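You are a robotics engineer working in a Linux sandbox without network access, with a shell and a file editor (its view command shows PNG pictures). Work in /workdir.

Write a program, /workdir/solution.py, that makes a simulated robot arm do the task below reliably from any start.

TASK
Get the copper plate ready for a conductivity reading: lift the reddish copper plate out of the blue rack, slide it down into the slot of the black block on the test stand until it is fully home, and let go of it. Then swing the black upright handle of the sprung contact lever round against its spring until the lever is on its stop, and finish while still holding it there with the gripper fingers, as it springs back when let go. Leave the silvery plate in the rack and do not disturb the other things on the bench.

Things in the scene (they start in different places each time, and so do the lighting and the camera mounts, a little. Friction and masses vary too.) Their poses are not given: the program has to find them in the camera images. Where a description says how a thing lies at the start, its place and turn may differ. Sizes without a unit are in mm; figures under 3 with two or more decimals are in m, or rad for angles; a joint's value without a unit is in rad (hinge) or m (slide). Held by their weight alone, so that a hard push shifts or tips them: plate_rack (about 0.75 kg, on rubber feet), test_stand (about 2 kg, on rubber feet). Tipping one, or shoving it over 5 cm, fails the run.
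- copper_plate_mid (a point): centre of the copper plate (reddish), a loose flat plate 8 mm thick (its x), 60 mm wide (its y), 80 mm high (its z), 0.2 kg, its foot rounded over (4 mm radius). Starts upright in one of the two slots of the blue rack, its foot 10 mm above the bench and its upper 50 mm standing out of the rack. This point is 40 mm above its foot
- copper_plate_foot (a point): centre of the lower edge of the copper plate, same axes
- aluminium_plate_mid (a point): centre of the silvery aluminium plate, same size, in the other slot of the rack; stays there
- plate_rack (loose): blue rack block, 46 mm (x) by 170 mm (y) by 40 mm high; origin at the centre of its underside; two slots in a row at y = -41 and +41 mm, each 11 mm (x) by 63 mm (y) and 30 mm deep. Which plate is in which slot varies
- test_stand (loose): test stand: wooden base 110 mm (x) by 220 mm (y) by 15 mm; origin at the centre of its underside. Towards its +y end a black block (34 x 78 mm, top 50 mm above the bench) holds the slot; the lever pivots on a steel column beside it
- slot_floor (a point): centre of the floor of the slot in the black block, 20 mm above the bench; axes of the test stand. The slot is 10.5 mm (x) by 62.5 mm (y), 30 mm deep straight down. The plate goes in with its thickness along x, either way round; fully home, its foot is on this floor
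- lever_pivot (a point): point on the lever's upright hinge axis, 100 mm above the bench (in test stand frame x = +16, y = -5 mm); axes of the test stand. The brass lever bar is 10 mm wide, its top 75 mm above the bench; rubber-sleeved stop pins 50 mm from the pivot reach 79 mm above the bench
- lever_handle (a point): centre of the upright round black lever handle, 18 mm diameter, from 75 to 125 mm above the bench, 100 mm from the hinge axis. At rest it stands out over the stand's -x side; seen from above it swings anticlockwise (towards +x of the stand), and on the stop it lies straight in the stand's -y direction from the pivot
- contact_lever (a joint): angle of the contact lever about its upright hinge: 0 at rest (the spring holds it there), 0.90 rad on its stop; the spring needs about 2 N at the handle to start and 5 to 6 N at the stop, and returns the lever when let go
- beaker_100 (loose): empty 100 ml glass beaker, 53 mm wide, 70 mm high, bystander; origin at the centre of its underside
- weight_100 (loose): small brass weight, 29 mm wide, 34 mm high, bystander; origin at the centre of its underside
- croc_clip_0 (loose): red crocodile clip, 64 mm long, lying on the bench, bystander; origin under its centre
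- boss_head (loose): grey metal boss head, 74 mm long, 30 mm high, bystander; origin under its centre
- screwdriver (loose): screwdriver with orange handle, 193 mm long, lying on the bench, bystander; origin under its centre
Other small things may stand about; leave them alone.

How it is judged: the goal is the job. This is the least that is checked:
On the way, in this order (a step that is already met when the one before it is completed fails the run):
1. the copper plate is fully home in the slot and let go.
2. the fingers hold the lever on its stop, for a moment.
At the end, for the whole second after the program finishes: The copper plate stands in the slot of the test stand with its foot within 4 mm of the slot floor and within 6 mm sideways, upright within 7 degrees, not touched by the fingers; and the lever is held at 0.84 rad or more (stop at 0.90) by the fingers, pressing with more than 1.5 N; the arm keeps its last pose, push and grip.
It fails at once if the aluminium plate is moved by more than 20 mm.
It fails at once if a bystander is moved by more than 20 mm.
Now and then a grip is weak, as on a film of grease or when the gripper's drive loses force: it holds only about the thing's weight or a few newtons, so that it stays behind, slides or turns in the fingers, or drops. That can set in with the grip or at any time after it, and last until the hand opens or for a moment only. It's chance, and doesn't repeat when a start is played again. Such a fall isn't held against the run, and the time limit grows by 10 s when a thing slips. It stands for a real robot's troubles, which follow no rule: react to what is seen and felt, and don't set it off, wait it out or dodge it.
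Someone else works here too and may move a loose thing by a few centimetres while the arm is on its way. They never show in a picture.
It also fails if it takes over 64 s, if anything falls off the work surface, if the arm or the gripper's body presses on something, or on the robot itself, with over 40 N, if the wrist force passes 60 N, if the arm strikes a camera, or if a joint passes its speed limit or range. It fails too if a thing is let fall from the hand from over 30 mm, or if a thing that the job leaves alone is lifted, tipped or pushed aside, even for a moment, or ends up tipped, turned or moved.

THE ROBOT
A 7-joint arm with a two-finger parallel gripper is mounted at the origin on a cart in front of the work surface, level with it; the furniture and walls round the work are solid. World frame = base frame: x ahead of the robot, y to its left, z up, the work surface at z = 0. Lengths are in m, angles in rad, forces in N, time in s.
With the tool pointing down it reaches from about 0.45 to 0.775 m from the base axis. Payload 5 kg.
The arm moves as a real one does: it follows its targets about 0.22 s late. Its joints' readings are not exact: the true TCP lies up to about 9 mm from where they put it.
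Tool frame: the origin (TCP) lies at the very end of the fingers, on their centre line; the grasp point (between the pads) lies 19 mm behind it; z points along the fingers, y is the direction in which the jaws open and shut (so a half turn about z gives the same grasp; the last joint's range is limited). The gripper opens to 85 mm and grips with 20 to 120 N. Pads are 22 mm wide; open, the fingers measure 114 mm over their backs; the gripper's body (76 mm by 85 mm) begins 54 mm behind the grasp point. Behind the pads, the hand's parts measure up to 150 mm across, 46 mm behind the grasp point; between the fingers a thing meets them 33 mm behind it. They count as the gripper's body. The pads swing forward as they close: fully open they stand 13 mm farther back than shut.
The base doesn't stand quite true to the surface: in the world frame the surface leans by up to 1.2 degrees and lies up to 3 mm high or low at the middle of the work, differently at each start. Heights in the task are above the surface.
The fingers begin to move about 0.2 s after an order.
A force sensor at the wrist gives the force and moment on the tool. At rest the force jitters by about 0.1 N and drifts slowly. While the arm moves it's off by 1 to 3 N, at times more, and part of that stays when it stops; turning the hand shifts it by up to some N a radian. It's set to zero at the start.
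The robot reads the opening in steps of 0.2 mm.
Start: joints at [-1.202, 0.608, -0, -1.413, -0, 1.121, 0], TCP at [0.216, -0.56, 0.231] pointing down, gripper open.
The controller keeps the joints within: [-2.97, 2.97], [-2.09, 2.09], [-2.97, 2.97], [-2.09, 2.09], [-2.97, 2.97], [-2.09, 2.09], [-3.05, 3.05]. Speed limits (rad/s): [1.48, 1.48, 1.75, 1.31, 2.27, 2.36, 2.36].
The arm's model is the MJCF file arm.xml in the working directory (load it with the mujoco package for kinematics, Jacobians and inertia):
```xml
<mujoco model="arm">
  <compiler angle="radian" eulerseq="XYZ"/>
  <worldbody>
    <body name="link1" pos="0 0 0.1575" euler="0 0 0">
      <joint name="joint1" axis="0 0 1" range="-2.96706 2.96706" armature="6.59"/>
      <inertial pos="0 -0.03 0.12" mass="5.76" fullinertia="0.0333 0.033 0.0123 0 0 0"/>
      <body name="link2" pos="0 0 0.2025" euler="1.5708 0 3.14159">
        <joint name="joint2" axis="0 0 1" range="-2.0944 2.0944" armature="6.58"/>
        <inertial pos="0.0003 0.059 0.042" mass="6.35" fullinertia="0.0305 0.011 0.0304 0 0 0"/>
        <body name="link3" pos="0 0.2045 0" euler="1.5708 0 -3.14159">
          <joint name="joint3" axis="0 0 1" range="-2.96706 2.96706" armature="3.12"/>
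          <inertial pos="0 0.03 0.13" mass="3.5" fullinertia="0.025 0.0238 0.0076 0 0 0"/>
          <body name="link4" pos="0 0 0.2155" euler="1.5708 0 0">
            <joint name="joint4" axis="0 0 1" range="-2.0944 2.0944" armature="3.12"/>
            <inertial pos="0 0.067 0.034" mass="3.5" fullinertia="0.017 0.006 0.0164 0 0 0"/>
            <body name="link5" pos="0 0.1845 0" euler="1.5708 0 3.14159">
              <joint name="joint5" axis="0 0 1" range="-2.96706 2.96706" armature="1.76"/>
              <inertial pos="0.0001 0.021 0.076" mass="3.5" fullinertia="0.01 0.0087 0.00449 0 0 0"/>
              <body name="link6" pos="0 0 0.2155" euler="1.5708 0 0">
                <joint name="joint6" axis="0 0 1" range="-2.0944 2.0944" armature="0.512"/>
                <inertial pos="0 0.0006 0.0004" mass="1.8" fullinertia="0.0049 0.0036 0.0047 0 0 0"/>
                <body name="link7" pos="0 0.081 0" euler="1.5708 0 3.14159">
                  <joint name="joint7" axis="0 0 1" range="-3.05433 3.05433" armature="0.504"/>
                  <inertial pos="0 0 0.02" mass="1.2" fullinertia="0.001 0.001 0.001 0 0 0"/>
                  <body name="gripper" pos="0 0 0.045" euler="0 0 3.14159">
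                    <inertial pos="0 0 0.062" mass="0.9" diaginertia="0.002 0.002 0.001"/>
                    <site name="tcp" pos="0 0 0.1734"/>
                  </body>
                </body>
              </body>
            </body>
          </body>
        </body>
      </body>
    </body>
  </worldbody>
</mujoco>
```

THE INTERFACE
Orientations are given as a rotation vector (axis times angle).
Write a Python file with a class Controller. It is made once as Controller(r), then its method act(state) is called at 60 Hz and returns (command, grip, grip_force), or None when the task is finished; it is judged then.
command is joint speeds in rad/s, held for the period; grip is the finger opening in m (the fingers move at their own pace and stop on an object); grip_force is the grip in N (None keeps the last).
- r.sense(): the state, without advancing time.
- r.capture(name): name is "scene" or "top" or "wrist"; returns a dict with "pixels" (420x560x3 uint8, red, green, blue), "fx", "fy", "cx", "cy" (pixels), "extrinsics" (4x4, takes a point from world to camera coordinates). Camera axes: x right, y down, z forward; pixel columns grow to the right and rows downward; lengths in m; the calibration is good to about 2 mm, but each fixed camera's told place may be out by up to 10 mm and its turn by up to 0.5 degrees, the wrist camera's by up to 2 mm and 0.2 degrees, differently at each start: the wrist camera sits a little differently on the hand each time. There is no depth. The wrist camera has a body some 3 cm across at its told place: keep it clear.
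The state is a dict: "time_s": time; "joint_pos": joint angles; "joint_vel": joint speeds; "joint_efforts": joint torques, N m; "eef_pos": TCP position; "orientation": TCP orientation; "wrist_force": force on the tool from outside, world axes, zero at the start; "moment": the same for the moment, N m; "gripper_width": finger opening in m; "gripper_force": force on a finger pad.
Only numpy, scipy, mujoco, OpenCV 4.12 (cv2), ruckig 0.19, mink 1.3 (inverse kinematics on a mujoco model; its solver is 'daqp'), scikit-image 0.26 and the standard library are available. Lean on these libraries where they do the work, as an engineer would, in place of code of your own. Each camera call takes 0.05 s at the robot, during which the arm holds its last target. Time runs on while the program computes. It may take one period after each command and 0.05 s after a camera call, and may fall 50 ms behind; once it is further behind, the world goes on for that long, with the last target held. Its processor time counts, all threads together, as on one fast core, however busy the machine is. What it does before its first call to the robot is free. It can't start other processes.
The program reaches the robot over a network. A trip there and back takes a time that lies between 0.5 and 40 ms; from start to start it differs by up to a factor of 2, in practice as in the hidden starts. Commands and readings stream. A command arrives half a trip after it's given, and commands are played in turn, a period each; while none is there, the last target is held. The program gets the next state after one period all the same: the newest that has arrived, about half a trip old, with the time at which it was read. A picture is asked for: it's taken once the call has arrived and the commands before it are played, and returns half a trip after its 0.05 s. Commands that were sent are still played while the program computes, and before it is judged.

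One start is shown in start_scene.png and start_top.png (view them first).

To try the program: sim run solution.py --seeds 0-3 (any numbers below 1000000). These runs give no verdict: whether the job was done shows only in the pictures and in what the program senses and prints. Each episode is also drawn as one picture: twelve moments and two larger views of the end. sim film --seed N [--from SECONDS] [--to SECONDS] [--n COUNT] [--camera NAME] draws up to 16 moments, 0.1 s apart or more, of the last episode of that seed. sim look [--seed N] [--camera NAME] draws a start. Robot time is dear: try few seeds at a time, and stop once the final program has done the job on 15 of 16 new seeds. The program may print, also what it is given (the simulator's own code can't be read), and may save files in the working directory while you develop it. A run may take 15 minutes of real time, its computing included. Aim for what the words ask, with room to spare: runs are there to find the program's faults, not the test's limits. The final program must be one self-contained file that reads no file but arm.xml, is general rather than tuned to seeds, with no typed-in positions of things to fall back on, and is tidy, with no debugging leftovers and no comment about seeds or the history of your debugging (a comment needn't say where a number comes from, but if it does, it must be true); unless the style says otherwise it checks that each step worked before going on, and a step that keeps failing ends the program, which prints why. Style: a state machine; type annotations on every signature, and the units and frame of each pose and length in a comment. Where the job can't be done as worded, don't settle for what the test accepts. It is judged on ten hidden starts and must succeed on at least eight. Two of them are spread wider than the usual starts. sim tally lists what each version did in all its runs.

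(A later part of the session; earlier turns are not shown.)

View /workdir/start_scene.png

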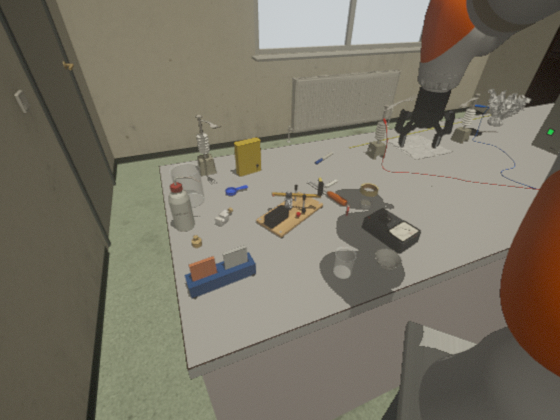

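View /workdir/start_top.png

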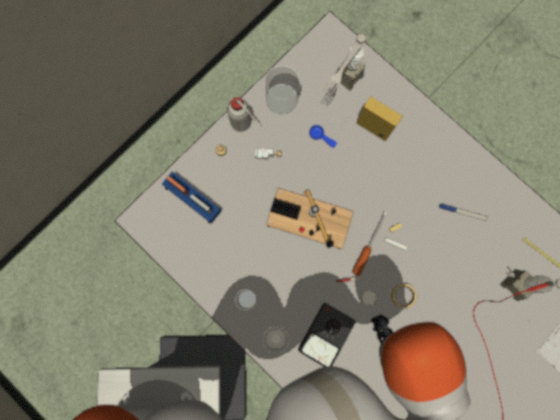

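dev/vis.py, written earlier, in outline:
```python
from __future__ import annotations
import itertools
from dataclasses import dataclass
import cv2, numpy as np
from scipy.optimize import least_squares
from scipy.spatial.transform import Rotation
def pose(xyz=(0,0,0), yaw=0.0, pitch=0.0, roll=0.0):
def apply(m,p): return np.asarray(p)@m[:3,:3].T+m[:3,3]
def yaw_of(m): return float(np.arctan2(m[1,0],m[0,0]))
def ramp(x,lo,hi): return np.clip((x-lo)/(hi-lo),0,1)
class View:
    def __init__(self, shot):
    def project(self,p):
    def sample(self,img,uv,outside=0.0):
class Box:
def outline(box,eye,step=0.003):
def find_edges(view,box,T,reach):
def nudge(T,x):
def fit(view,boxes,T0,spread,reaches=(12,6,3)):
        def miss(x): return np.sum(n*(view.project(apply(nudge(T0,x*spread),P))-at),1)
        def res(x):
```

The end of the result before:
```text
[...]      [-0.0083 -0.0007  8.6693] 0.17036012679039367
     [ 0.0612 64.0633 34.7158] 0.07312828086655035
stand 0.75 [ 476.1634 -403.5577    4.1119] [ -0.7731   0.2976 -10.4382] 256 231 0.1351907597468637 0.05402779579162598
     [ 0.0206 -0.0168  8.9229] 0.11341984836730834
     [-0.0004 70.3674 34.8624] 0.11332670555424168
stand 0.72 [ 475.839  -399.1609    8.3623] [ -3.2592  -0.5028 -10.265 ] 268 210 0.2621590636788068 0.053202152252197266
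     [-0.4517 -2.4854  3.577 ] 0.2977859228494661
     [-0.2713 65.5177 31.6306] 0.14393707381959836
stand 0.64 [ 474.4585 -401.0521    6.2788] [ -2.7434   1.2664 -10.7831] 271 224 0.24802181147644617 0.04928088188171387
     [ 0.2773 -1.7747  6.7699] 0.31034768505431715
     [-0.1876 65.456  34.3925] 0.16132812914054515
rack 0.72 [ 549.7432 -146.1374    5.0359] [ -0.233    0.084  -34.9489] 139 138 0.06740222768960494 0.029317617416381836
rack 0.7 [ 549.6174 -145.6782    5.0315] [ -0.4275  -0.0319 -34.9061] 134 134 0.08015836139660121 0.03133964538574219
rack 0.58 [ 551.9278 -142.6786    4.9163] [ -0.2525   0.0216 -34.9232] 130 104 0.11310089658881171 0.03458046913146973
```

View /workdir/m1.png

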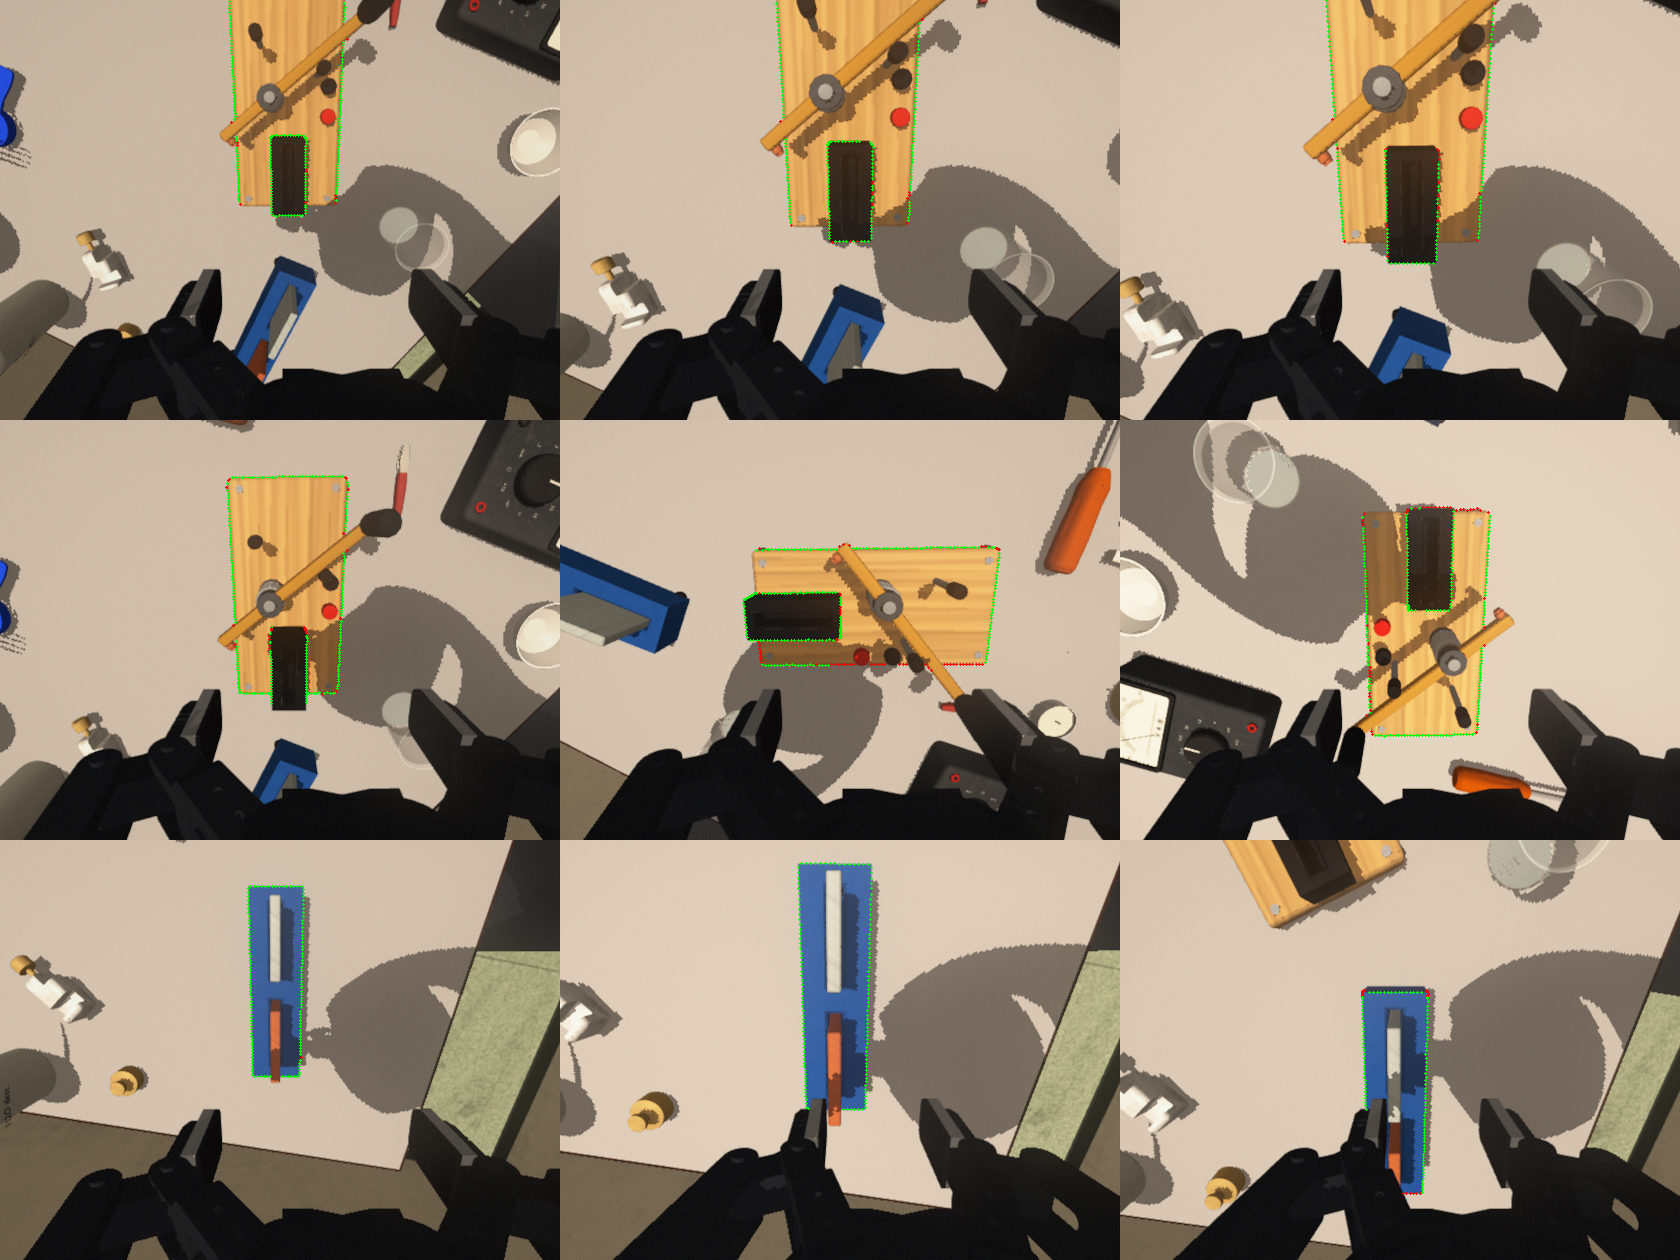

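```bash
cd /workdir; cat > dev/a3.py <<'E'
import sys,pickle,time; sys.path.insert(0,'dev')
from vis import *
np.set_printoptions(precision=3,suppress=True,linewidth=150)
shots,log=pickle.load(open('data/p1_1.pkl','rb'))
print(shots[10][1]['pixels'][143:158,275])
print(View(shots[10][1]).paint['blue'][143:158,275])
S=pose((.476,-.403,.005),np.radians(-10.4)); K=pose((.5497,-.146,.005),np.radians(-34.9))
for w,l,z0,z1,bw,bl in ((.11,.22,.003,.015,.034,.078),(.1095,.2195,.003,.014,.034,.078),(.109,.219,.004,.014,.034,.078)):
  print(w,l,z0,z1)
  BASE=Box('wood',(0,0,(z0+z1)/2),(w,l,z1-z0)); BLOCK=Box('black',(0,.070,.0325),(bw,bl,.035))
  for tag,c,st in shots[2:8]:
    v=View(c); bx=[BASE,BLOCK]
    T,e,at=fit(v,bx,S,[.01,.01,.006,.015,.015,.05])
    o=[]
    for b in bx:
        T2,e2,_=fit(v,[b],T,[.01,.01,.006,.0001,.0001,.05],(6,3)); o.append(apply(np.linalg.inv(T)@T2,b.centre)*1e3-np.array(b.centre)*1e3)
    print(apply(T,(0,.07,.05))*1e3,Rotation.from_matrix(T[:3,:3]).as_euler('xyz',True),len(e),(abs(e)<.7).sum(),np.median(abs(e)).round(2),*o)
I=[]
for k in (0,4,6,10):
    v=View(shots[k][1]); I.append(np.hstack([shots[k][1]['pixels'][...,::-1],(np.dstack([v.paint[n] for n in('blue','wood','copper')])*255).astype(np.uint8),(np.dstack([v.paint['black']]*3)*255).astype(np.uint8)]))
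cv2.imwrite('m1.png',np.vstack(I))
E
python dev/a3.py
```

View /workdir/m1.png

```text
[[217 201 181]
 [217 200 182]
 [195 183 169]
 [124 119 120]
 [ 61  65  81]
 [ 58  62  79]
 [ 58  63  81]
 [ 56  62  79]
 [ 57  65  86]
 [ 64  86 133]
 [ 68 101 158]
 [ 67 102 158]
 [ 67 102 159]
 [ 68 104 161]
 [ 67 101 159]]
[0.    0.    0.    0.    0.191 0.408 0.442 0.5   0.76  1.    1.    1.    1.    1.    1.   ]
0.11 0.22 0.003 0.015
[ 489.726 -333.494   53.801] [ -1.022   0.233 -10.455] 248 220 0.15 [ 0.005 -0.725 -0.078] [ 0.021 -0.023  2.064]
[ 489.914 -333.063   53.316] [ -0.91    0.175 -10.405] 222 195 0.19 [-0.005 -0.251 -0.101] [0.057 0.057 2.875]
[ 489.843 -333.215   53.272] [ -0.72    0.133 -10.377] 200 175 0.18 [ 0.009 -0.058 -0.159] [0.074 0.344 2.973]
[ 489.244 -333.871   53.347] [ -0.929   0.278 -10.442] 289 249 0.16 [ 0.019 -0.084 -0.36 ] [0.015 0.216 2.142]
[ 487.028 -333.06    52.983] [ -0.876  -0.617 -10.319] 285 250 0.18 [-0.007 -0.18  -0.35 ] [0.349 0.003 1.873]
[ 487.931 -334.781   53.8  ] [ -0.833   1.06  -10.473] 287 257 0.18 [-0.008 -0.137 -0.241] [-0.081  0.024  1.57 ]
0.1095 0.2195 0.003 0.014
[ 489.737 -333.602   55.869] [ -1.168   0.239 -10.449] 246 224 0.13 [ 0.004 -0.632  0.278] [-0.001  0.169 -0.003]
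[ 489.964 -333.009   55.355] [ -1.066   0.181 -10.411] 223 207 0.13 [-0.008 -0.298  0.011] [0.023 0.063 0.9  ]
[ 489.905 -333.07    55.117] [ -0.908   0.137 -10.374] 202 180 0.12 [ 0.003 -0.166 -0.051] [0.042 0.247 1.187]
[ 489.305 -333.752   55.268] [ -1.148   0.302 -10.432] 289 272 0.13 [ 0.011 -0.088 -0.35 ] [-0.009  0.154  0.335]
[ 487.588 -333.216   54.812] [ -0.789  -0.201 -10.334] 283 267 0.19 [ 0.036 -0.11  -0.201] [-0.045  0.013  0.371]
[ 487.755 -334.693   55.661] [ -0.732   0.863 -10.453] 286 254 0.14 [-0.05   0.009  0.016] [ 0.06  -0.009 -0.039]
0.109 0.219 0.004 0.014
[ 489.733 -333.754   57.079] [ -1.201   0.24  -10.434] 246 223 0.15 [-0.01  -0.661  0.628] [-0.017  0.338 -1.131]
[ 489.969 -333.099   56.367] [ -1.169   0.171 -10.415] 223 210 0.12 [-0.005 -0.291  0.183] [ 0.002  0.198 -0.11 ]
[ 489.939 -333.058   56.093] [ -1.038   0.145 -10.372] 201 192 0.11 [ 0.002 -0.227 -0.023] [0.012 0.257 0.277]
[ 489.324 -333.805   55.951] [ -1.279   0.348 -10.413] 290 271 0.13 [ 0.011 -0.032 -0.07 ] [-0.036  0.263 -0.331]
[ 487.829 -333.38    55.673] [ -0.663  -0.076 -10.302] 283 268 0.2 [ 0.105 -0.031  0.011] [-0.235  0.069 -0.317]
[ 487.643 -334.621   56.64 ] [ -0.606   0.759 -10.442] 285 254 0.15 [-0.086  0.113  0.208] [ 0.154 -0.062 -0.874]
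```

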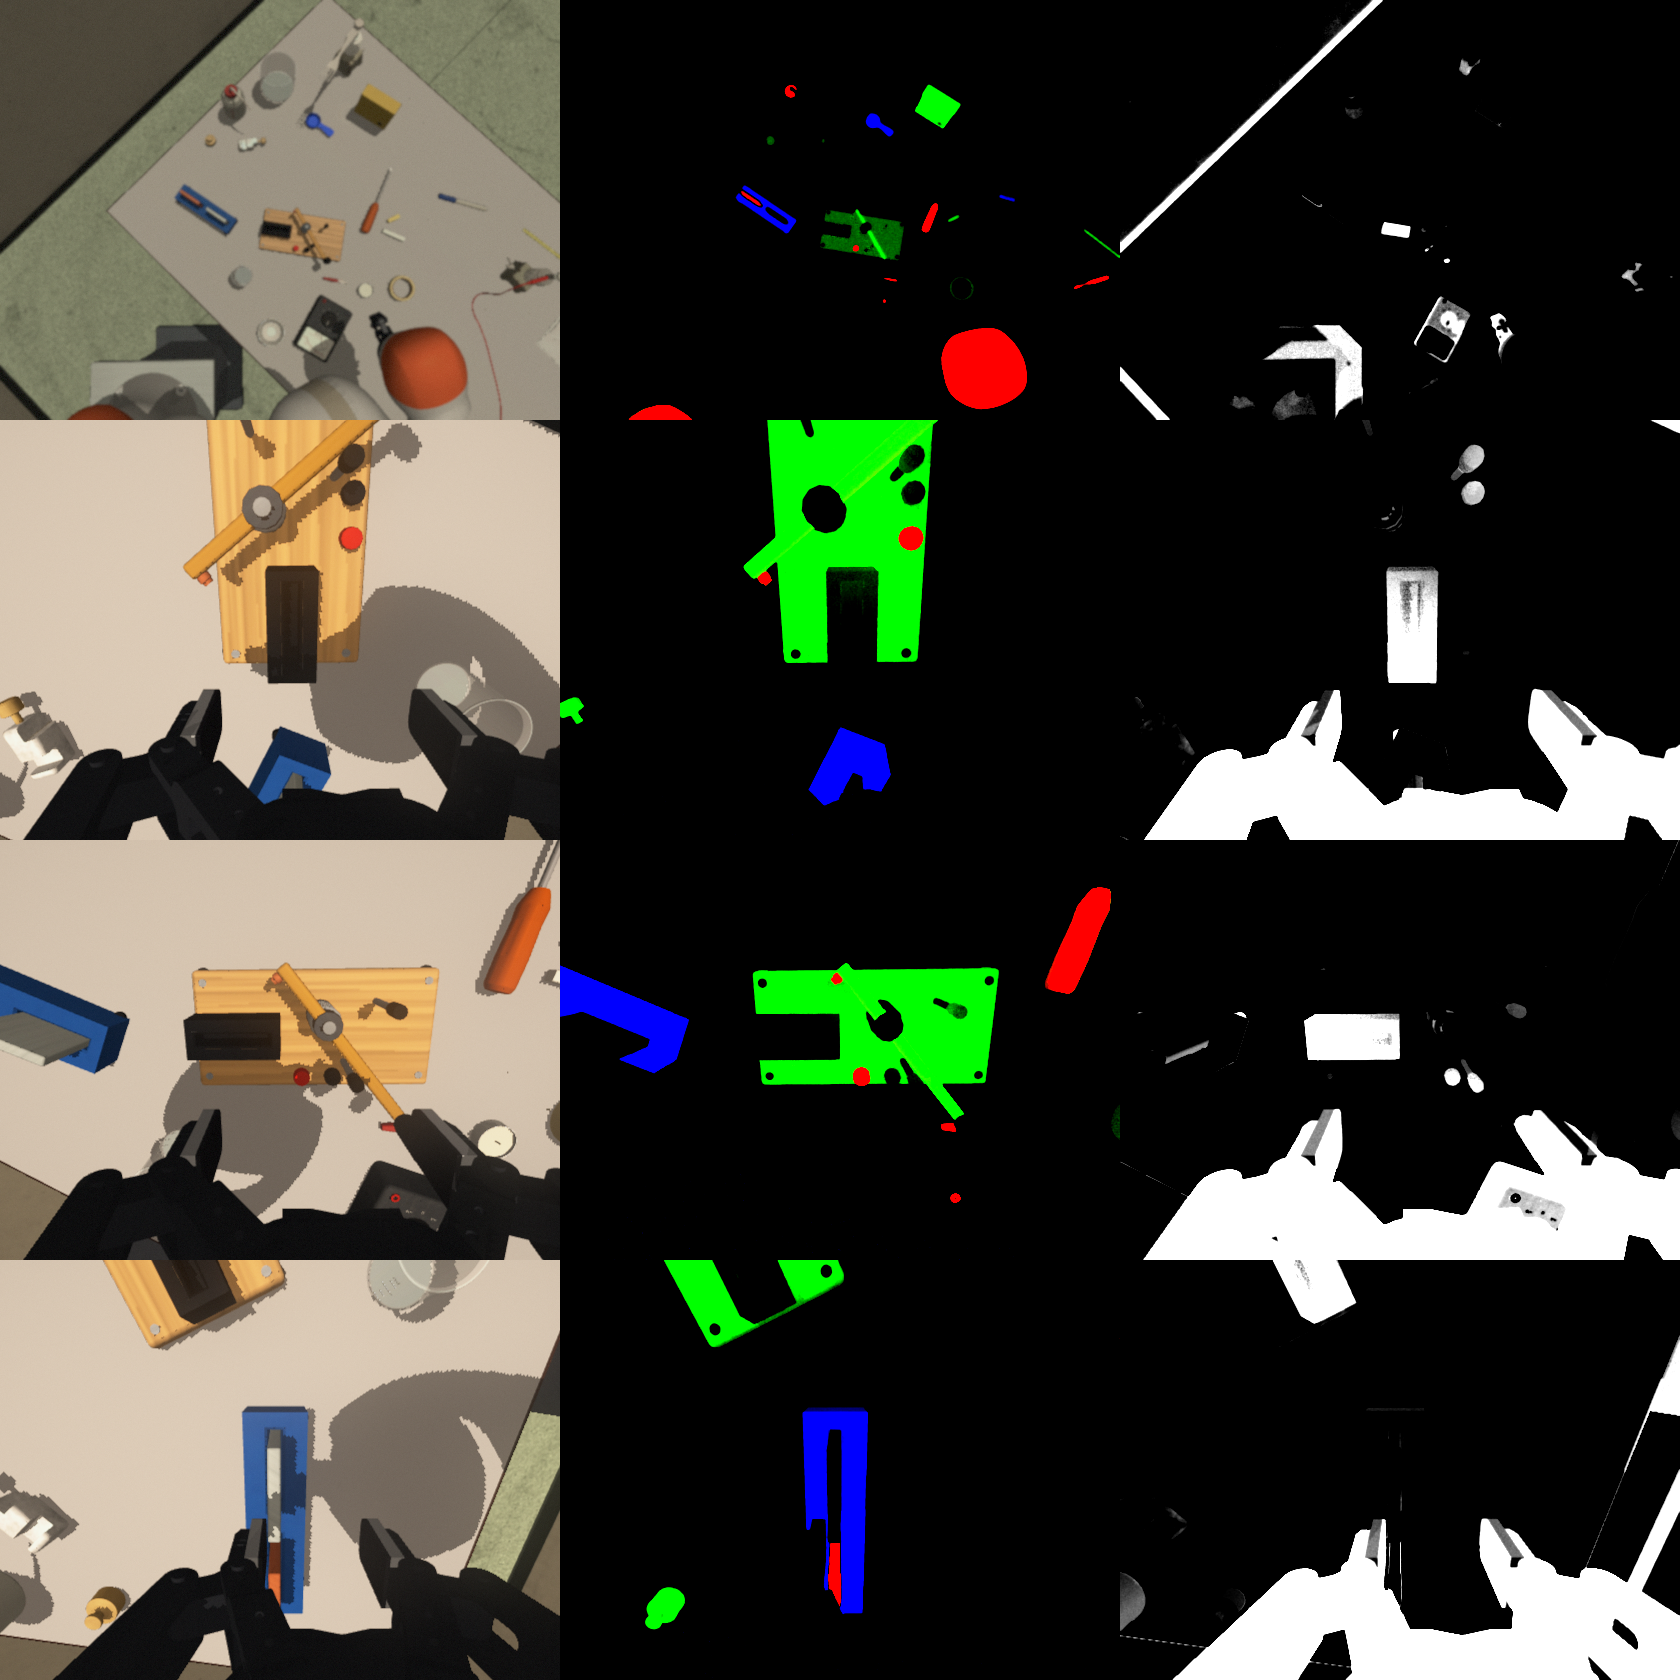

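```bash
cd /workdir; cat > solution.py <<'E'
"""Move the copper plate from its rack into the test stand, then hold the contact lever on its stop.

Units are m, rad, N and s unless a comment says px. A pose is a 4x4 matrix that takes points
from a thing's own frame to the world (= robot base) frame, unless a comment names another frame.
"""
from __future__ import annotations

import itertools
from collections import Counter
from collections.abc import Callable, Generator, Sequence
from dataclasses import dataclass
from enum import Enum, auto
from typing import Any

import cv2
import mink
import mujoco
import numpy as np
import ruckig
from scipy.optimize import least_squares
from scipy.spatial.transform import Rotation

Array = np.ndarray
Vector = Sequence[float] | Array
DT = 1 / 60  # s, control period


# ---------------------------------------------------------------------------- geometry

def pose(xyz: Vector = (0, 0, 0), yaw: float = 0.0, pitch: float = 0.0, roll: float = 0.0) -> Array:
    """Pose from a translation (m) and turns about z, y and x (rad)."""
    matrix = np.eye(4)
    matrix[:3, :3] = Rotation.from_euler("ZYX", [yaw, pitch, roll]).as_matrix()
    matrix[:3, 3] = xyz
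    return matrix


def nudged(frame: Array, change: Vector) -> Array:
    """The pose shifted (change[:3], m) and turned (change[3:], rotation vector) in its own axes."""
    step = np.eye(4)
    step[:3, :3] = Rotation.from_rotvec(change[3:]).as_matrix()
    step[:3, 3] = change[:3]
    return frame @ step


def difference(start: Array, end: Array) -> Array:
    """The change (m, rad) for which nudged(start, change) is end."""
    step = inverse(start) @ end
    return np.r_[step[:3, 3], Rotation.from_matrix(step[:3, :3]).as_rotvec()]


def inverse(frame: Array) -> Array:
    return np.linalg.inv(frame)


def apply(frame: Array, points: Vector) -> Array:
    return np.asarray(points) @ frame[:3, :3].T + frame[:3, 3]


def raised(frame: Array, height: float) -> Array:
    """The pose moved up the world's z axis by height (m)."""
    return pose((0, 0, height)) @ frame


def yaw_of(frame: Array) -> float:
    return float(np.arctan2(frame[1, 0], frame[0, 0]))


def wrapped(angle: float) -> float:
    return (angle + np.pi) % (2 * np.pi) - np.pi


def ramp(value: Array, zero: float, one: float) -> Array:
    return np.clip((value - zero) / (one - zero), 0, 1)


# ---------------------------------------------------------------------------- the things

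@dataclass(frozen=True)
class Box:
    """A box of one colour; centre and size in m, in the frame of the thing it belongs to."""
    paint: str
    centre: tuple[float, float, float]
    size: tuple[float, float, float]
    sunk: bool = False  # it stands in a slot, so its lower edges are no outline


RACK = (Box("blue", (0, 0, 0.021), (0.046, 0.170, 0.038)),)
# The base is modelled a little small, as its edges are rounded.
STAND = (Box("wood", (0, 0, 0.009), (0.1093, 0.2193, 0.010)),
         Box("black", (0, 0.070, 0.0325), (0.034, 0.078, 0.035)))
PLATE = (Box("copper", (0, 0, 0), (0.008, 0.060, 0.080)),)  # plate frame: origin at its centre
PLATE_TOP = (Box("copper", (0, 0, 0.015), (0.008, 0.060, 0.050), sunk=True),)  # part out of a slot

RACK_SEATS = (pose((0, -0.041, 0.050)), pose((0, 0.041, 0.050)))  # plate poses, rack frame
STAND_SEAT = pose((0, 0.070, 0.060))  # plate pose when fully home, stand frame
SLOT_DEPTH = 0.030  # m
PIVOT = (0.016, -0.005, 0.0)  # m, stand frame: foot of the lever's hinge axis
LEVER_RADIUS = 0.100  # m, hinge axis to handle
LEVER_STOP = 0.90  # rad

GRIP_HEIGHT = 0.003  # m, plate frame: z of the TCP when gripping
HANDLE_HEIGHT = 0.090  # m, stand frame: z of the TCP on the handle, clear of the stop pins
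OPEN = 0.050  # m, finger opening for approaches
PLATE_FORCE = 60.0  # N
HANDLE_FORCE = 20.0  # N

# Prior spreads for outline fits: x, y, z (m) and turns about x, y, z (rad), in the thing's frame.
ON_BENCH = (0.010, 0.010, 0.006, 0.012, 0.012, 0.05)
IN_SLOT = (0.001, 0.001, 0.0003, 0.002, 0.02, 0.02)
IN_HAND = (0.001, 0.002, 0.002, 0.02, 0.003, 0.003)


# ---------------------------------------------------------------------------- vision

@dataclass(frozen=True)
class Fit:
    pose: Array  # world frame
    support: float  # share of the outline in view that lies on edges in the picture


class View:
    """One calibrated picture, and the means to find box-shaped things in it."""

    def __init__(self, shot: dict[str, Any]) -> None:
        self.to_camera = np.asarray(shot["extrinsics"])  # world -> camera frame
        self.eye = inverse(self.to_camera)[:3, 3]  # m, world frame
        self.focal = np.array([shot["fx"], shot["fy"]])  # px
        self.centre = np.array([shot["cx"], shot["cy"]])  # px
        rgb = shot["pixels"].astype(np.float32)
        pale = rgb[::6, ::6].reshape(-1, 3)
        pale = pale[pale.min(1) > 0.6 * pale.max(1)]
        bench = np.median(pale[pale.sum(1) >= np.median(pale.sum(1))], 0)
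        self.rgb = rgb / bench  # white-balanced: the lit bench is (1, 1, 1)
        r, g, b = cv2.split(cv2.GaussianBlur(self.rgb, (3, 3), 0.6) + 0.02)
        red, yellow = (r - g) / (r + g), (g - b) / (g + b)
        self.paint = {  # how surely each pixel has that colour, 0 to 1
            "blue": ramp((b - r) / (b + r), 0.08, 0.22),
            "wood": ramp(yellow, 0.06, 0.14) * ramp(red, 0.22, 0.16) * ramp(r, 0.28, 0.42),
            "black": ramp(np.maximum(r, b), 0.48, 0.32),
            "copper": ramp(red, 0.13, 0.19) * ramp(r, 0.10, 0.18),
        }

    def project(self, points: Array) -> Array:
        """World points (m) to pixels."""
        local = apply(self.to_camera, points)
        return local[..., :2] / local[..., 2:] * self.focal + self.centre

    @staticmethod
    def sample(image: Array, pixels: Array, outside: float = 0.0) -> Array:
        """Interpolate an image at a 2-D array of pixel positions."""
        return cv2.remap(image, pixels.astype(np.float32), None, cv2.INTER_LINEAR,
                         borderValue=(outside,) * 3)

    def cover(self, box: Box, frame: Array) -> float:
        """Share of the box's middle plane that shows the box's colour."""
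        y, z = np.meshgrid(*[np.linspace(-0.4, 0.4, 12)] * 2)
        points = box.centre + np.dstack([0 * y, y, z]) * box.size
        return float(self.sample(self.paint[box.paint], self.project(apply(frame, points))).mean())

    def search(self, boxes: Sequence[Box], near: Vector, radius: float, yaws: Array) -> tuple[Array, float]:
        """Rough pose and match score of a thing on the bench within radius (m) of near (m, world)."""
        cell, half = 0.003, 45  # m per cell of the rectified maps; cells in half a template
        span = np.arange(-half - int(radius / cell), half + int(radius / cell) + 1) * cell
        x, y = np.meshgrid(span + near[0], span + near[1])
        maps = []
        for box in boxes:
            top = np.full_like(x, near[2] + box.centre[2] + box.size[2] / 2)
            maps.append(self.sample(self.paint[box.paint] - 0.5, self.project(np.dstack([x, y, top]))))
        u, v = np.meshgrid(*[np.arange(-half, half + 1) * cell] * 2)
        found = []
        for yaw in yaws:
            own = np.dstack([u * np.cos(yaw) + v * np.sin(yaw), v * np.cos(yaw) - u * np.sin(yaw)])
            score = 0.0
            for box, image in zip(boxes, maps):
                beyond = np.maximum(*(abs(own[..., k] - box.centre[k]) - box.size[k] / 2 for k in (0, 1)))
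                inside, rim = beyond < 0, (beyond > 0) & (beyond < 0.012)
                template = (inside / inside.sum() - rim / rim.sum()).astype(np.float32)
                score = score + cv2.matchTemplate(image, template, cv2.TM_CCORR) / len(boxes)
            _, best, _, (col, row) = cv2.minMaxLoc(score)
            found.append((pose((x[0, col + half], y[row + half, 0], near[2]), yaw), best))
        return max(found, key=lambda item: item[1])

    def outline(self, box: Box, frame: Array) -> tuple[Array, Array, Array]:
        """Silhouette of a box: points (m, own frame), their pixels, and outward image normals."""
        centre, half = np.array(box.centre), np.array(box.size) / 2
        eye = apply(inverse(frame), self.eye) - centre
        points, tangents = [], []
        for axis, side_i, side_j in itertools.product(range(3), (-1, 1), (-1, 1)):
            i, j = (axis + 1) % 3, (axis + 2) % 3
            if (side_i * eye[i] > half[i]) == (side_j * eye[j] > half[j]):
                continue
            edge = np.zeros((max(5, int(box.size[axis] / 0.003)), 3))
            edge[:, i], edge[:, j] = side_i * half[i], side_j * half[j]
            edge[:, axis] = np.linspace(-1, 1, len(edge)) * (half[axis] - 0.002)
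            if not (box.sunk and edge[:, 2].max() < 0):
                points.append(edge + centre)
                tangents.append(np.tile(np.eye(3)[axis], (len(edge), 1)))
        points, tangents = np.vstack(points), np.vstack(tangents)
        pixels = self.project(apply(frame, points))
        along = self.project(apply(frame, points + 0.001 * tangents)) - pixels
        normals = along[:, ::-1] * (1, -1) / np.linalg.norm(along, axis=1, keepdims=True)
        normals *= np.sign(np.sum(normals * (pixels - self.project(apply(frame, centre))), 1))[:, None]
        return points, pixels, normals

    def edges(self, box: Box, frame: Array, reach: int) -> tuple[Array, Array, Array, int]:
        """Where the box's colour ends within reach (px) of its silhouette.

        Returns the matched points (m, own frame), their normals, the edges (px), and how many
        silhouette points lie in the picture.
        """
        points, pixels, normals = self.outline(box, frame)
        offsets = np.arange(-reach - 3, reach + 3.1, 0.5)
        profile = self.sample(self.paint[box.paint], pixels[:, None] + offsets[:, None] * normals[:, None], np.nan)
        step = np.r_[np.ones(6), 0, -np.ones(6)] / 6
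        drop = np.lib.stride_tricks.sliding_window_view(profile, len(step), 1) @ step
        in_view = int(np.isfinite(drop).all(1).sum())
        drop, offsets = np.nan_to_num(drop), offsets[6:-6]
        best = np.argmax(drop * (1 - 0.3 * abs(offsets) / reach), 1)
        good = drop[np.arange(len(best)), best] > 0.45
        found = pixels + offsets[best, None] * normals
        # Sub-pixel position: centroid of the colour gradient across the edge.
        fine = np.arange(-2.5, 2.6, 0.5)
        colour = self.sample(self.rgb, found[:, None] + fine[:, None] * normals[:, None])
        slope = np.sum(np.diff(colour, axis=1) * (colour[:, -1] - colour[:, 0])[:, None], 2)
        slope = np.maximum(slope - 0.2 * slope.max(1, keepdims=True), 0) + 1e-9
        found += (slope @ (fine[1:] - 0.25) / slope.sum(1))[:, None] * normals
        if box.paint == "wood":  # black things stand in front of the base
            good &= self.sample(self.paint["black"], (found + 3 * normals)[:, None])[:, 0] < 0.5
        return points[good], normals[good], found[good], in_view

    def fit(self, boxes: Sequence[Box], guess: Array, spread: Vector, reaches: Sequence[int] = (12, 6, 3)) -> Fit:
        """Refine a pose by laying the thing's silhouette on the edges in the picture."""
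        change = np.zeros(6)  # in units of spread

        def misses(trial: Array) -> Array:  # px
            return np.sum(normals * (self.project(apply(nudged(guess, trial * spread), points)) - found), 1)

        def residuals(trial: Array, scale: float) -> Array:
            miss = misses(trial) / scale
            return np.r_[np.sign(miss) * scale * np.sqrt(np.log1p(miss ** 2)), trial]

        for reach in reaches:
            *matches, in_view = zip(*(self.edges(box, nudged(guess, change * spread), reach) for box in boxes))
            points, normals, found = map(np.vstack, matches)
            change = least_squares(residuals, change, args=(reach / 6,), method="lm", xtol=1e-4, ftol=1e-4).x
        support = np.sum(abs(misses(change)) < 0.8) / max(sum(in_view), 30)
        return Fit(nudged(guess, change * spread), float(support))

    def track(self, boxes: Sequence[Box], last: Array) -> Fit:
        """Pose of a thing on the bench that was last seen at last, but may have been moved since."""
        rough, _ = self.search(boxes, last[:3, 3], 0.08, yaw_of(last) + np.radians(np.arange(-28, 29, 4)))
        return max((self.fit(boxes, guess, ON_BENCH) for guess in (rough, pose(last[:3, 3], yaw_of(last)))),
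                   key=lambda fit: fit.support)


# ---------------------------------------------------------------------------- the arm

Steps = Generator[Array, None, Any]  # yields one joint speed command (rad/s) per period


def profile(distance: float, speed: float, acceleration: float) -> Generator[float, None, None]:
    """Jerk-limited progress from 0 to 1 over a distance, one value per period."""
    if distance < 1e-6:
        return
    wish, trajectory = ruckig.InputParameter(1), ruckig.Trajectory(1)
    wish.target_position, wish.max_velocity = [distance], [speed]
    wish.max_acceleration, wish.max_jerk = [acceleration], [10 * acceleration]
    ruckig.Ruckig(1).calculate(wish, trajectory)
    for time in np.arange(DT, trajectory.duration + DT, DT):
        yield trajectory.at_time(min(time, trajectory.duration))[0][0] / distance


class Arm:
    """Keeps the arm's joint target and turns wanted TCP poses into joint speeds."""

    SPEEDS = 0.75 * np.array([1.48, 1.48, 1.75, 1.31, 2.27, 2.36, 2.36])  # rad/s
    ELBOW_UP = np.array([0, 0.6, 0, -1.4, 0, 1.1, 0])  # rad, posture from which goals are solved

    def __init__(self) -> None:
        self.model = mujoco.MjModel.from_xml_path("arm.xml")
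        self.model.jnt_range *= 0.98
        self.joints = mink.Configuration(self.model)
        self.reach = mink.FrameTask("tcp", "site", position_cost=1.0, orientation_cost=0.5)
        self.ranges = mink.ConfigurationLimit(self.model)

    @property
    def target(self) -> Array:
        """The commanded TCP pose."""
        return self.joints.get_transform_frame_to_world("tcp", "site").as_matrix()

    def _speeds(self, joints: mink.Configuration, goal: Array, damping: float) -> Array:
        self.reach.set_target(mink.SE3.from_matrix(goal))
        return mink.solve_ik(joints, [self.reach], DT, "daqp", damping, limits=[self.ranges])

    def send(self, speeds: Array) -> Array:
        speeds = speeds / max(1.0, np.max(abs(speeds) / self.SPEEDS))
        self.joints.integrate_inplace(speeds, DT)
        return speeds

    def towards(self, goal: Array) -> Array:
        return self.send(self._speeds(self.joints, goal, 1e-6))

    def solve(self, goal: Array) -> Array | None:
        """Joint angles for a TCP pose, or None if it is out of reach."""
        seed = self.ELBOW_UP.copy()
        wrist = apply(goal, (0, 0, -0.3))
        seed[0] = np.arctan2(wrist[1], wrist[0])
        seed[6] = np.clip(wrapped(seed[0] - yaw_of(goal)), -2.9, 2.9)
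        joints = mink.Configuration(self.model, seed)
        for _ in range(40):
            joints.integrate_inplace(self._speeds(joints, goal, 1e-3), DT)
            if np.linalg.norm(self.reach.compute_error(joints)) < 1e-4:
                return joints.q
        return None

    def travel(self, goal: Array) -> Steps:
        """Move to a TCP pose in joint space."""
        start, end = self.joints.q, self.solve(goal)
        if end is None:
            raise Abort("a pose is out of the arm's reach")
        for share in profile(float(np.max(abs(end - start) / self.SPEEDS)), 0.95, 2.5):
            yield self.send((start + share * (end - start) - self.joints.q) / DT)

    def line(self, goal: Array, speed: float) -> Steps:
        """Move the TCP along a straight line at up to speed (m/s)."""
        start = self.target
        change = difference(start, goal)
        distance = max(np.linalg.norm(change[:3]), 0.15 * np.linalg.norm(change[3:]))
        for share in profile(distance, speed, 0.7):
            yield self.towards(nudged(start, share * change))


# ---------------------------------------------------------------------------- the job

class State(Enum):
    SURVEY = auto()
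    FIND_PLATE = auto()
    GRASP = auto()
    LIFT = auto()
    ALIGN = auto()
    INSERT = auto()
    RELEASE = auto()
    TAKE_HANDLE = auto()
    SWING = auto()
    DONE = auto()


class Abort(Exception):
    """The job cannot go on; the message says why."""


class Controller:
    """State machine: each state is a generator of arm commands that returns the next state."""

    MAX_VISITS = 5

    def __init__(self, r: Any) -> None:
        self.robot = r
        self.arm = Arm()
        self.reading: dict[str, Any] = {}
        self.opening, self.grip_force = OPEN, PLATE_FORCE  # m, N
        self.rack, self.stand, self.plate = np.eye(4), np.eye(4), np.eye(4)  # world frame
        self.held = np.eye(4)  # pose of the plate in the tool frame
        self.trouble = ""
        self.program = self.run()

    def act(self, state: dict[str, Any]) -> tuple[Array, float, float] | None:
        self.reading = state
        speeds = next(self.program, None)
        return None if speeds is None else (speeds, self.opening, self.grip_force)

    def run(self) -> Steps:
        self.arm.joints.update(self.reading["joint_pos"])
        state, visits = State.SURVEY, Counter()
        try:
            while state is not State.DONE:
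                visits[state] += 1
                if visits[state] > self.MAX_VISITS:
                    raise Abort(f"it keeps failing ({self.trouble})")
                self.say(state.name)
                state = yield from getattr(self, state.name.lower())()
            self.say("done: the plate is home and the lever is held on its stop")
        except Abort as reason:
            self.say(f"gave up in {state.name}: {reason}")

    def say(self, text: str) -> None:
        print(f"{self.reading['time_s']:5.1f} s  {text}")

    def retry(self, state: State, why: str) -> State:
        self.trouble = why
        self.say(why)
        return state

    # ------------------------------------------------------------------ sensing and moving

    @property
    def tool(self) -> Array:
        """The measured TCP pose."""
        return nudged(pose(self.reading["eef_pos"]), np.r_[0, 0, 0, self.reading["orientation"]])

    @property
    def wrench(self) -> Array:
        """Force (N) and moment (N m) on the tool, world axes."""
        return np.r_[self.reading["wrist_force"], self.reading["moment"]]

    def dwell(self, duration: float) -> Steps:
        """Stand still; returns the mean wrench."""
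        wrenches = []
        for _ in range(round(duration / DT)):
            yield np.zeros(7)
            wrenches.append(self.wrench)
        return np.mean(wrenches, 0)

    def settle(self) -> Steps:
        """Wait until the arm has caught up with its target."""
        for _ in range(round(0.8 / DT)):
            if np.max(abs(self.arm.joints.q - self.reading["joint_pos"])) < 0.001:
                break
            yield np.zeros(7)

    def look(self, camera: str = "wrist") -> Steps:
        yield from self.settle()
        return View(self.robot.capture(camera))

    def fingers(self, opening: float, force: float) -> Steps:
        """Order an opening (m) and wait for the fingers to stop; returns the opening reached."""
        self.opening, self.grip_force = opening, force
        yield from self.dwell(0.3)
        for _ in range(20):
            before = self.reading["gripper_width"]
            yield from self.dwell(0.1)
            if abs(self.reading["gripper_width"] - before) < 0.0003:
                break
        return self.reading["gripper_width"]

    def guarded(self, motion: Steps, limit: float) -> Steps:
        """Play a motion from rest; stop and return False if the force changes by over limit (N)."""
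        rest = self.wrench
        for speeds in itertools.chain(motion, self.settle()):
            yield speeds
            if np.linalg.norm((self.wrench - rest)[:3]) > limit:
                yield from self.halt()
                return False
        return True

    def halt(self) -> Steps:
        """Take the target back to where the arm is, so that it stops pushing on."""
        here = self.tool
        for _ in range(4):
            yield self.arm.towards(here)

    def rise(self, height: float) -> Steps:
        """Go straight up until the TCP is at least at height (m, world z)."""
        yield from self.arm.line(raised(self.arm.target, max(0.0, height - self.arm.target[2, 3])), 0.25)

    def either_way(self, goal: Array, prefer: Vector) -> Array:
        """The TCP pose or its half turn, with x nearer to prefer (world) if the last joint allows."""
        def cost(option: Array) -> float:
            twist = abs(wrapped(np.arctan2(option[1, 3], option[0, 3]) - yaw_of(option)))
            return 10 * (twist > 2.7) - option[:3, 0] @ prefer
        return min((goal, goal @ pose(yaw=np.pi)), key=cost)

    def over(self, frame: Array, height: float) -> Array:
        """TCP pose pointing down, height (m) up a plate's z axis, with the jaws across the plate."""
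        return self.either_way(frame @ pose((0, 0, height), np.pi / 2, roll=np.pi), -self.stand[:3, 1])

    def track(self, view: View, boxes: Sequence[Box], last: Array) -> Array | None:
        fit = view.track(boxes, last)
        self.say(f"  track {fit.support:.2f} {np.round(difference(last, fit.pose) * [1e3, 1e3, 1e3, 57, 57, 57], 1)}")  #DBG
        return fit.pose if fit.support > 0.4 else None

    # ------------------------------------------------------------------ states

    def survey(self) -> Steps:
        """Find the rack and the stand roughly, from above."""
        view = yield from self.look("top")
        axis = view.to_camera[2, :3]
        middle = view.eye - axis * view.eye[2] / axis[2]  # m, world: where the camera's axis meets the bench
        self.rack, rack_score = view.search(RACK, middle, 0.45, np.radians(np.arange(0, 180, 6)))
        self.stand, stand_score = view.search(STAND, middle, 0.45, np.radians(np.arange(0, 360, 6)))
        self.say(f"  {rack_score:.2f} {stand_score:.2f} {self.rack[:2,3]} {yaw_of(self.rack)*57.3:.0f} {self.stand[:2,3]} {yaw_of(self.stand)*57.3:.0f}")  #DBG
        if min(rack_score, stand_score) < 0.3:
            return self.retry(State.SURVEY, "the rack or the stand is not in the top picture")
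        return State.FIND_PLATE

    def find_plate(self) -> Steps:
        """Look down on the rack and tell which slot has the copper plate."""
        yield from self.rise(0.19)
        yield from self.arm.travel(self.over(self.rack, 0.19) @ pose((-0.04, 0.016, 0)))
        view = yield from self.look()
        rack = self.track(view, RACK, self.rack)
        if rack is None:
            return self.retry(State.SURVEY, "the rack is not where it was")
        self.rack = rack
        self.seat = max(RACK_SEATS, key=lambda seat: view.cover(PLATE_TOP[0], rack @ seat))
        self.say(f"  cover {[round(view.cover(PLATE_TOP[0], rack @ s), 2) for s in RACK_SEATS]}")  #DBG
        fit = view.fit(PLATE_TOP, rack @ self.seat, IN_SLOT, (4, 3))
        self.say(f"  plate {fit.support:.2f} {np.round(difference(rack @ self.seat, fit.pose) * [1e3, 1e3, 1e3, 57, 57, 57], 1)}")  #DBG
        self.plate = fit.pose
        return State.GRASP

    def grasp(self) -> Steps:
        yield from self.arm.line(self.over(self.plate, 0.06), 0.25)
        view = yield from self.look()
        rack = self.track(view, RACK, self.rack)
        fit = view.fit(PLATE_TOP, self.plate, IN_SLOT, (4, 3))
        self.say(f"  plate {fit.support:.2f} {np.round(difference(self.plate, fit.pose) * [1e3, 1e3, 1e3, 57, 57, 57], 1)}")  #DBG
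        if not (yield from self.guarded(self.arm.line(self.over(self.plate, GRIP_HEIGHT), 0.08), 8.0)):
            return self.retry(State.FIND_PLATE, "the fingers touched something on the way down")
        width = yield from self.fingers(0.0, PLATE_FORCE)
        self.say(f"  width {width} {self.wrench}")  #DBG
        self.held = inverse(self.tool) @ self.plate
        yield from self.look()
        return State.LIFT

    def lift(self) -> Steps:
        yield from self.arm.line(self.arm.target @ pose((0, 0, -0.045)), 0.1)
        yield from self.rise(0.165)
        view = yield from self.look()
        fit = view.fit(PLATE, self.tool @ self.held, IN_HAND, (6, 3))
        self.say(f"  held {fit.support:.2f} {np.round(difference(self.tool @ self.held, fit.pose) * [1e3, 1e3, 1e3, 57, 57, 57], 1)}")  #DBG
        return State.ALIGN

    def placing(self, height: float) -> Array:
        """TCP pose that puts the held plate height (m) above its seat in the stand."""
        seat = self.stand @ STAND_SEAT @ pose((0, 0, height))
        options = [seat @ pose(yaw=turn) @ inverse(self.held) for turn in (0, np.pi)]
        wanted = self.over(seat, 0.0)
        return max(options, key=lambda option: option[:3, 0] @ wanted[:3, 0])

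    def align(self) -> Steps:
        for height, move in ((0.10, self.arm.travel), (SLOT_DEPTH + 0.012, lambda goal: self.arm.line(goal, 0.15))):
            yield from move(self.placing(height))
            view = yield from self.look()
            stand = self.track(view, STAND, self.stand)
            self.stand = stand
            fit = view.fit(PLATE, self.tool @ self.held, IN_HAND, (6, 3))
            self.say(f"  held {fit.support:.2f} {np.round(difference(self.tool @ self.held, fit.pose) * [1e3, 1e3, 1e3, 57, 57, 57], 1)}")  #DBG
        self.held = inverse(self.tool) @ fit.pose
        return State.INSERT

    def insert(self) -> Steps:
        yield from self.arm.line(self.placing(SLOT_DEPTH + 0.005), 0.05)
        yield from self.look()
        ok = yield from self.guarded(self.arm.line(self.placing(-0.005), 0.012), 6.0)
        self.say(f"  ins {ok} {self.wrench} {difference(self.stand @ STAND_SEAT, self.tool @ self.held)}")  #DBG
        yield from self.look()
        return State.RELEASE

    def release(self) -> Steps:
        yield from self.fingers(OPEN, PLATE_FORCE)
        yield from self.rise(0.17)
        view = yield from self.look()
        self.stand = self.track(view, STAND, self.stand)
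        return State.TAKE_HANDLE

    def on_handle(self, angle: float, height: float = HANDLE_HEIGHT) -> Array:
        """TCP pose at the handle for a lever angle (rad) and a height (m, stand frame)."""
        return (self.stand @ pose(PIVOT, angle - LEVER_STOP) @ pose((0, -LEVER_RADIUS, height), np.pi / 2, roll=np.pi))

    def take_handle(self) -> Steps:
        yield from self.arm.travel(self.on_handle(0.0, 0.17))
        view = yield from self.look()
        self.stand = self.track(view, STAND, self.stand)
        yield from self.arm.line(self.on_handle(0.0, 0.135), 0.15)
        view = yield from self.look()
        self.track(view, STAND, self.stand)
        if not (yield from self.guarded(self.arm.line(self.on_handle(0.0), 0.08), 8.0)):
            raise Abort("touched")
        width = yield from self.fingers(0.0, HANDLE_FORCE)
        self.say(f"  width {width} {self.wrench}")  #DBG
        yield from self.look()
        return State.SWING

    def swing(self) -> Steps:
        for share in profile(0.8, 0.4, 1.0):
            yield self.arm.towards(self.on_handle(0.8 * share))
        yield from self.settle()
        rest = yield from self.dwell(0.2)
        for angle in np.arange(0.8, 0.95, 0.04 * DT):
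            yield self.arm.towards(self.on_handle(angle))
            if (rest - self.wrench)[:3] @ self.stand[:3, 0] > 3:
                yield from self.halt()
                break
        self.say(f"  {angle} {rest} {self.wrench}")  #DBG
        yield from self.dwell(0.6)
        view = yield from self.look()
        self.track(view, STAND, self.stand)
        return State.DONE
E
cat > dev/tail.py <<'E'

# ---- development logging
import pickle as _pk, os as _os, time as _tm
np.set_printoptions(precision=4,suppress=True,linewidth=170)
class _Spy:
    def __init__(s,r,c): s.r=r; s.c=c
    def sense(s): return s.r.sense()
    def capture(s,n):
        p=s.r.capture(n); c=s.c
        c._shots.append((f"{c._st} {c.reading['time_s']:.1f}",p,dict(c.reading),{k:np.array(getattr(c,k)) for k in('rack','stand','plate','held')})); return p
_Base=Controller
class Controller(_Base):
    def __init__(s,r):
        s._shots=[]; s._log=[]; s._st=''; s._txt=[]; super().__init__(_Spy(r,s))
    def say(s,t):
        if t.isupper(): s._st=t
        s._txt.append(t); super().say(t)
    def _dump(s):
        n=f'data/r_{_os.getpid()}_{int(_tm.time()*10)%1000000}.pkl'; _pk.dump((s._shots,s._log,s._txt),open(n,'wb')); print('saved',n)
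    def act(s,st):
        try: o=super().act(st)
        except Exception:
            s._dump(); raise
        s._log.append((st,s.arm.joints.q,s._st,s.opening))
        if o is None or (st['time_s']>63 and not hasattr(s,'_d')): s._d=1; s._dump()
        return o
E
cat > dev/run.sh <<'E'
cd /workdir; cat solution.py $2 dev/tail.py > dev/logged.py; sim run dev/logged.py --seeds $1
E
bash dev/run.sh 1
```

```text
seed 1: ran (29.65 s, 0.24 s of it while the program computed)
  peaks (forces smoothed over 0.04 s; joint_speed as a share of its limit): {'wrist_N': 20.76, 'joint_speed': 0.71}
  printed:
      0.0 s  SURVEY
      0.0 s    0.68 0.76 [ 0.5352 -0.1315] 144 [ 0.4632 -0.3835] -12
      0.0 s  FIND_PLATE
      2.4 s    track 0.98 [-20.5   3.1   5.1   0.2   0.1   1.1]
      2.4 s    cover [1.0, 0.0]
      2.4 s    plate 1.00 [-0.1 -0.1 -0.   0.   0.5 -0.8]
      2.4 s  GRASP
      3.7 s    track 0.82 [ 0.7 -0.2  0.1  0.3 -0.1 -0. ]
      3.7 s    plate 1.00 [ 0.4  0.1 -0.1  0.  -0.5  1.4]
      5.6 s    width 0.007220000000000001 [-1.7617  0.9166  2.8814  0.2121  0.3616  0.0056]
      5.6 s  LIFT
      7.4 s    held 0.57 [-0.3 -2.  -1.8  0.2 -0.2  0. ]
      7.4 s  ALIGN
      8.9 s    track 0.82 [ 17.4 -16.1   7.3  -1.1   0.3   1.6]
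      8.9 s    held 0.57 [-0.3 -2.  -1.9  0.3 -0.2  0. ]
     10.0 s    track 0.70 [ 0.2  0.6 -0.7  0.2 -0.4  0.1]
     10.0 s    held 0.52 [-0.4 -1.9 -1.7  0.1 -0.2  0. ]
     10.0 s  INSERT
     14.1 s    ins False [-3.6632  4.5595 24.5485  1.2841  0.9805 -0.0202] [ 0.0001  0.0001 -0.0008 -0.0001  0.0003 -3.1415]
     14.1 s  RELEASE
     16.1 s    track 0.85 [-0.2 -0.7  0.7 -0.1  0.1 -0.1]
     16.1 s  TAKE_HANDLE
     18.6 s    track 0.84 [-3.3 -1.4 -0.9  0.4  0.8  0. ]
     19.5 s    track 0.87 [ 0.2  0.3 -0.4 -0.1 -0.   0. ]
     21.3 s    width 0.01729 [-0.8393  1.8064  2.7371  0.1564  0.124   0.0277]
     21.3 s  SWING
     27.6 s    0.9253333333333404 [-4.2139 -0.332   7.6816 -0.3132  0.8013 -0.1015] [-8.1542  0.7319  9.8349 -0.111   1.6557 -0.1834]
     28.2 s    track 1.01 [ 0.8 -0.2 -1.1 -0.2 -0.6 -0.1]
     28.2 s  done: the plate is home and the lever is held on its stop
    saved data/r_1263_206292.pkl
seed 1 drawn, picture: /workdir/pics/film_3_1.png
1 run
```

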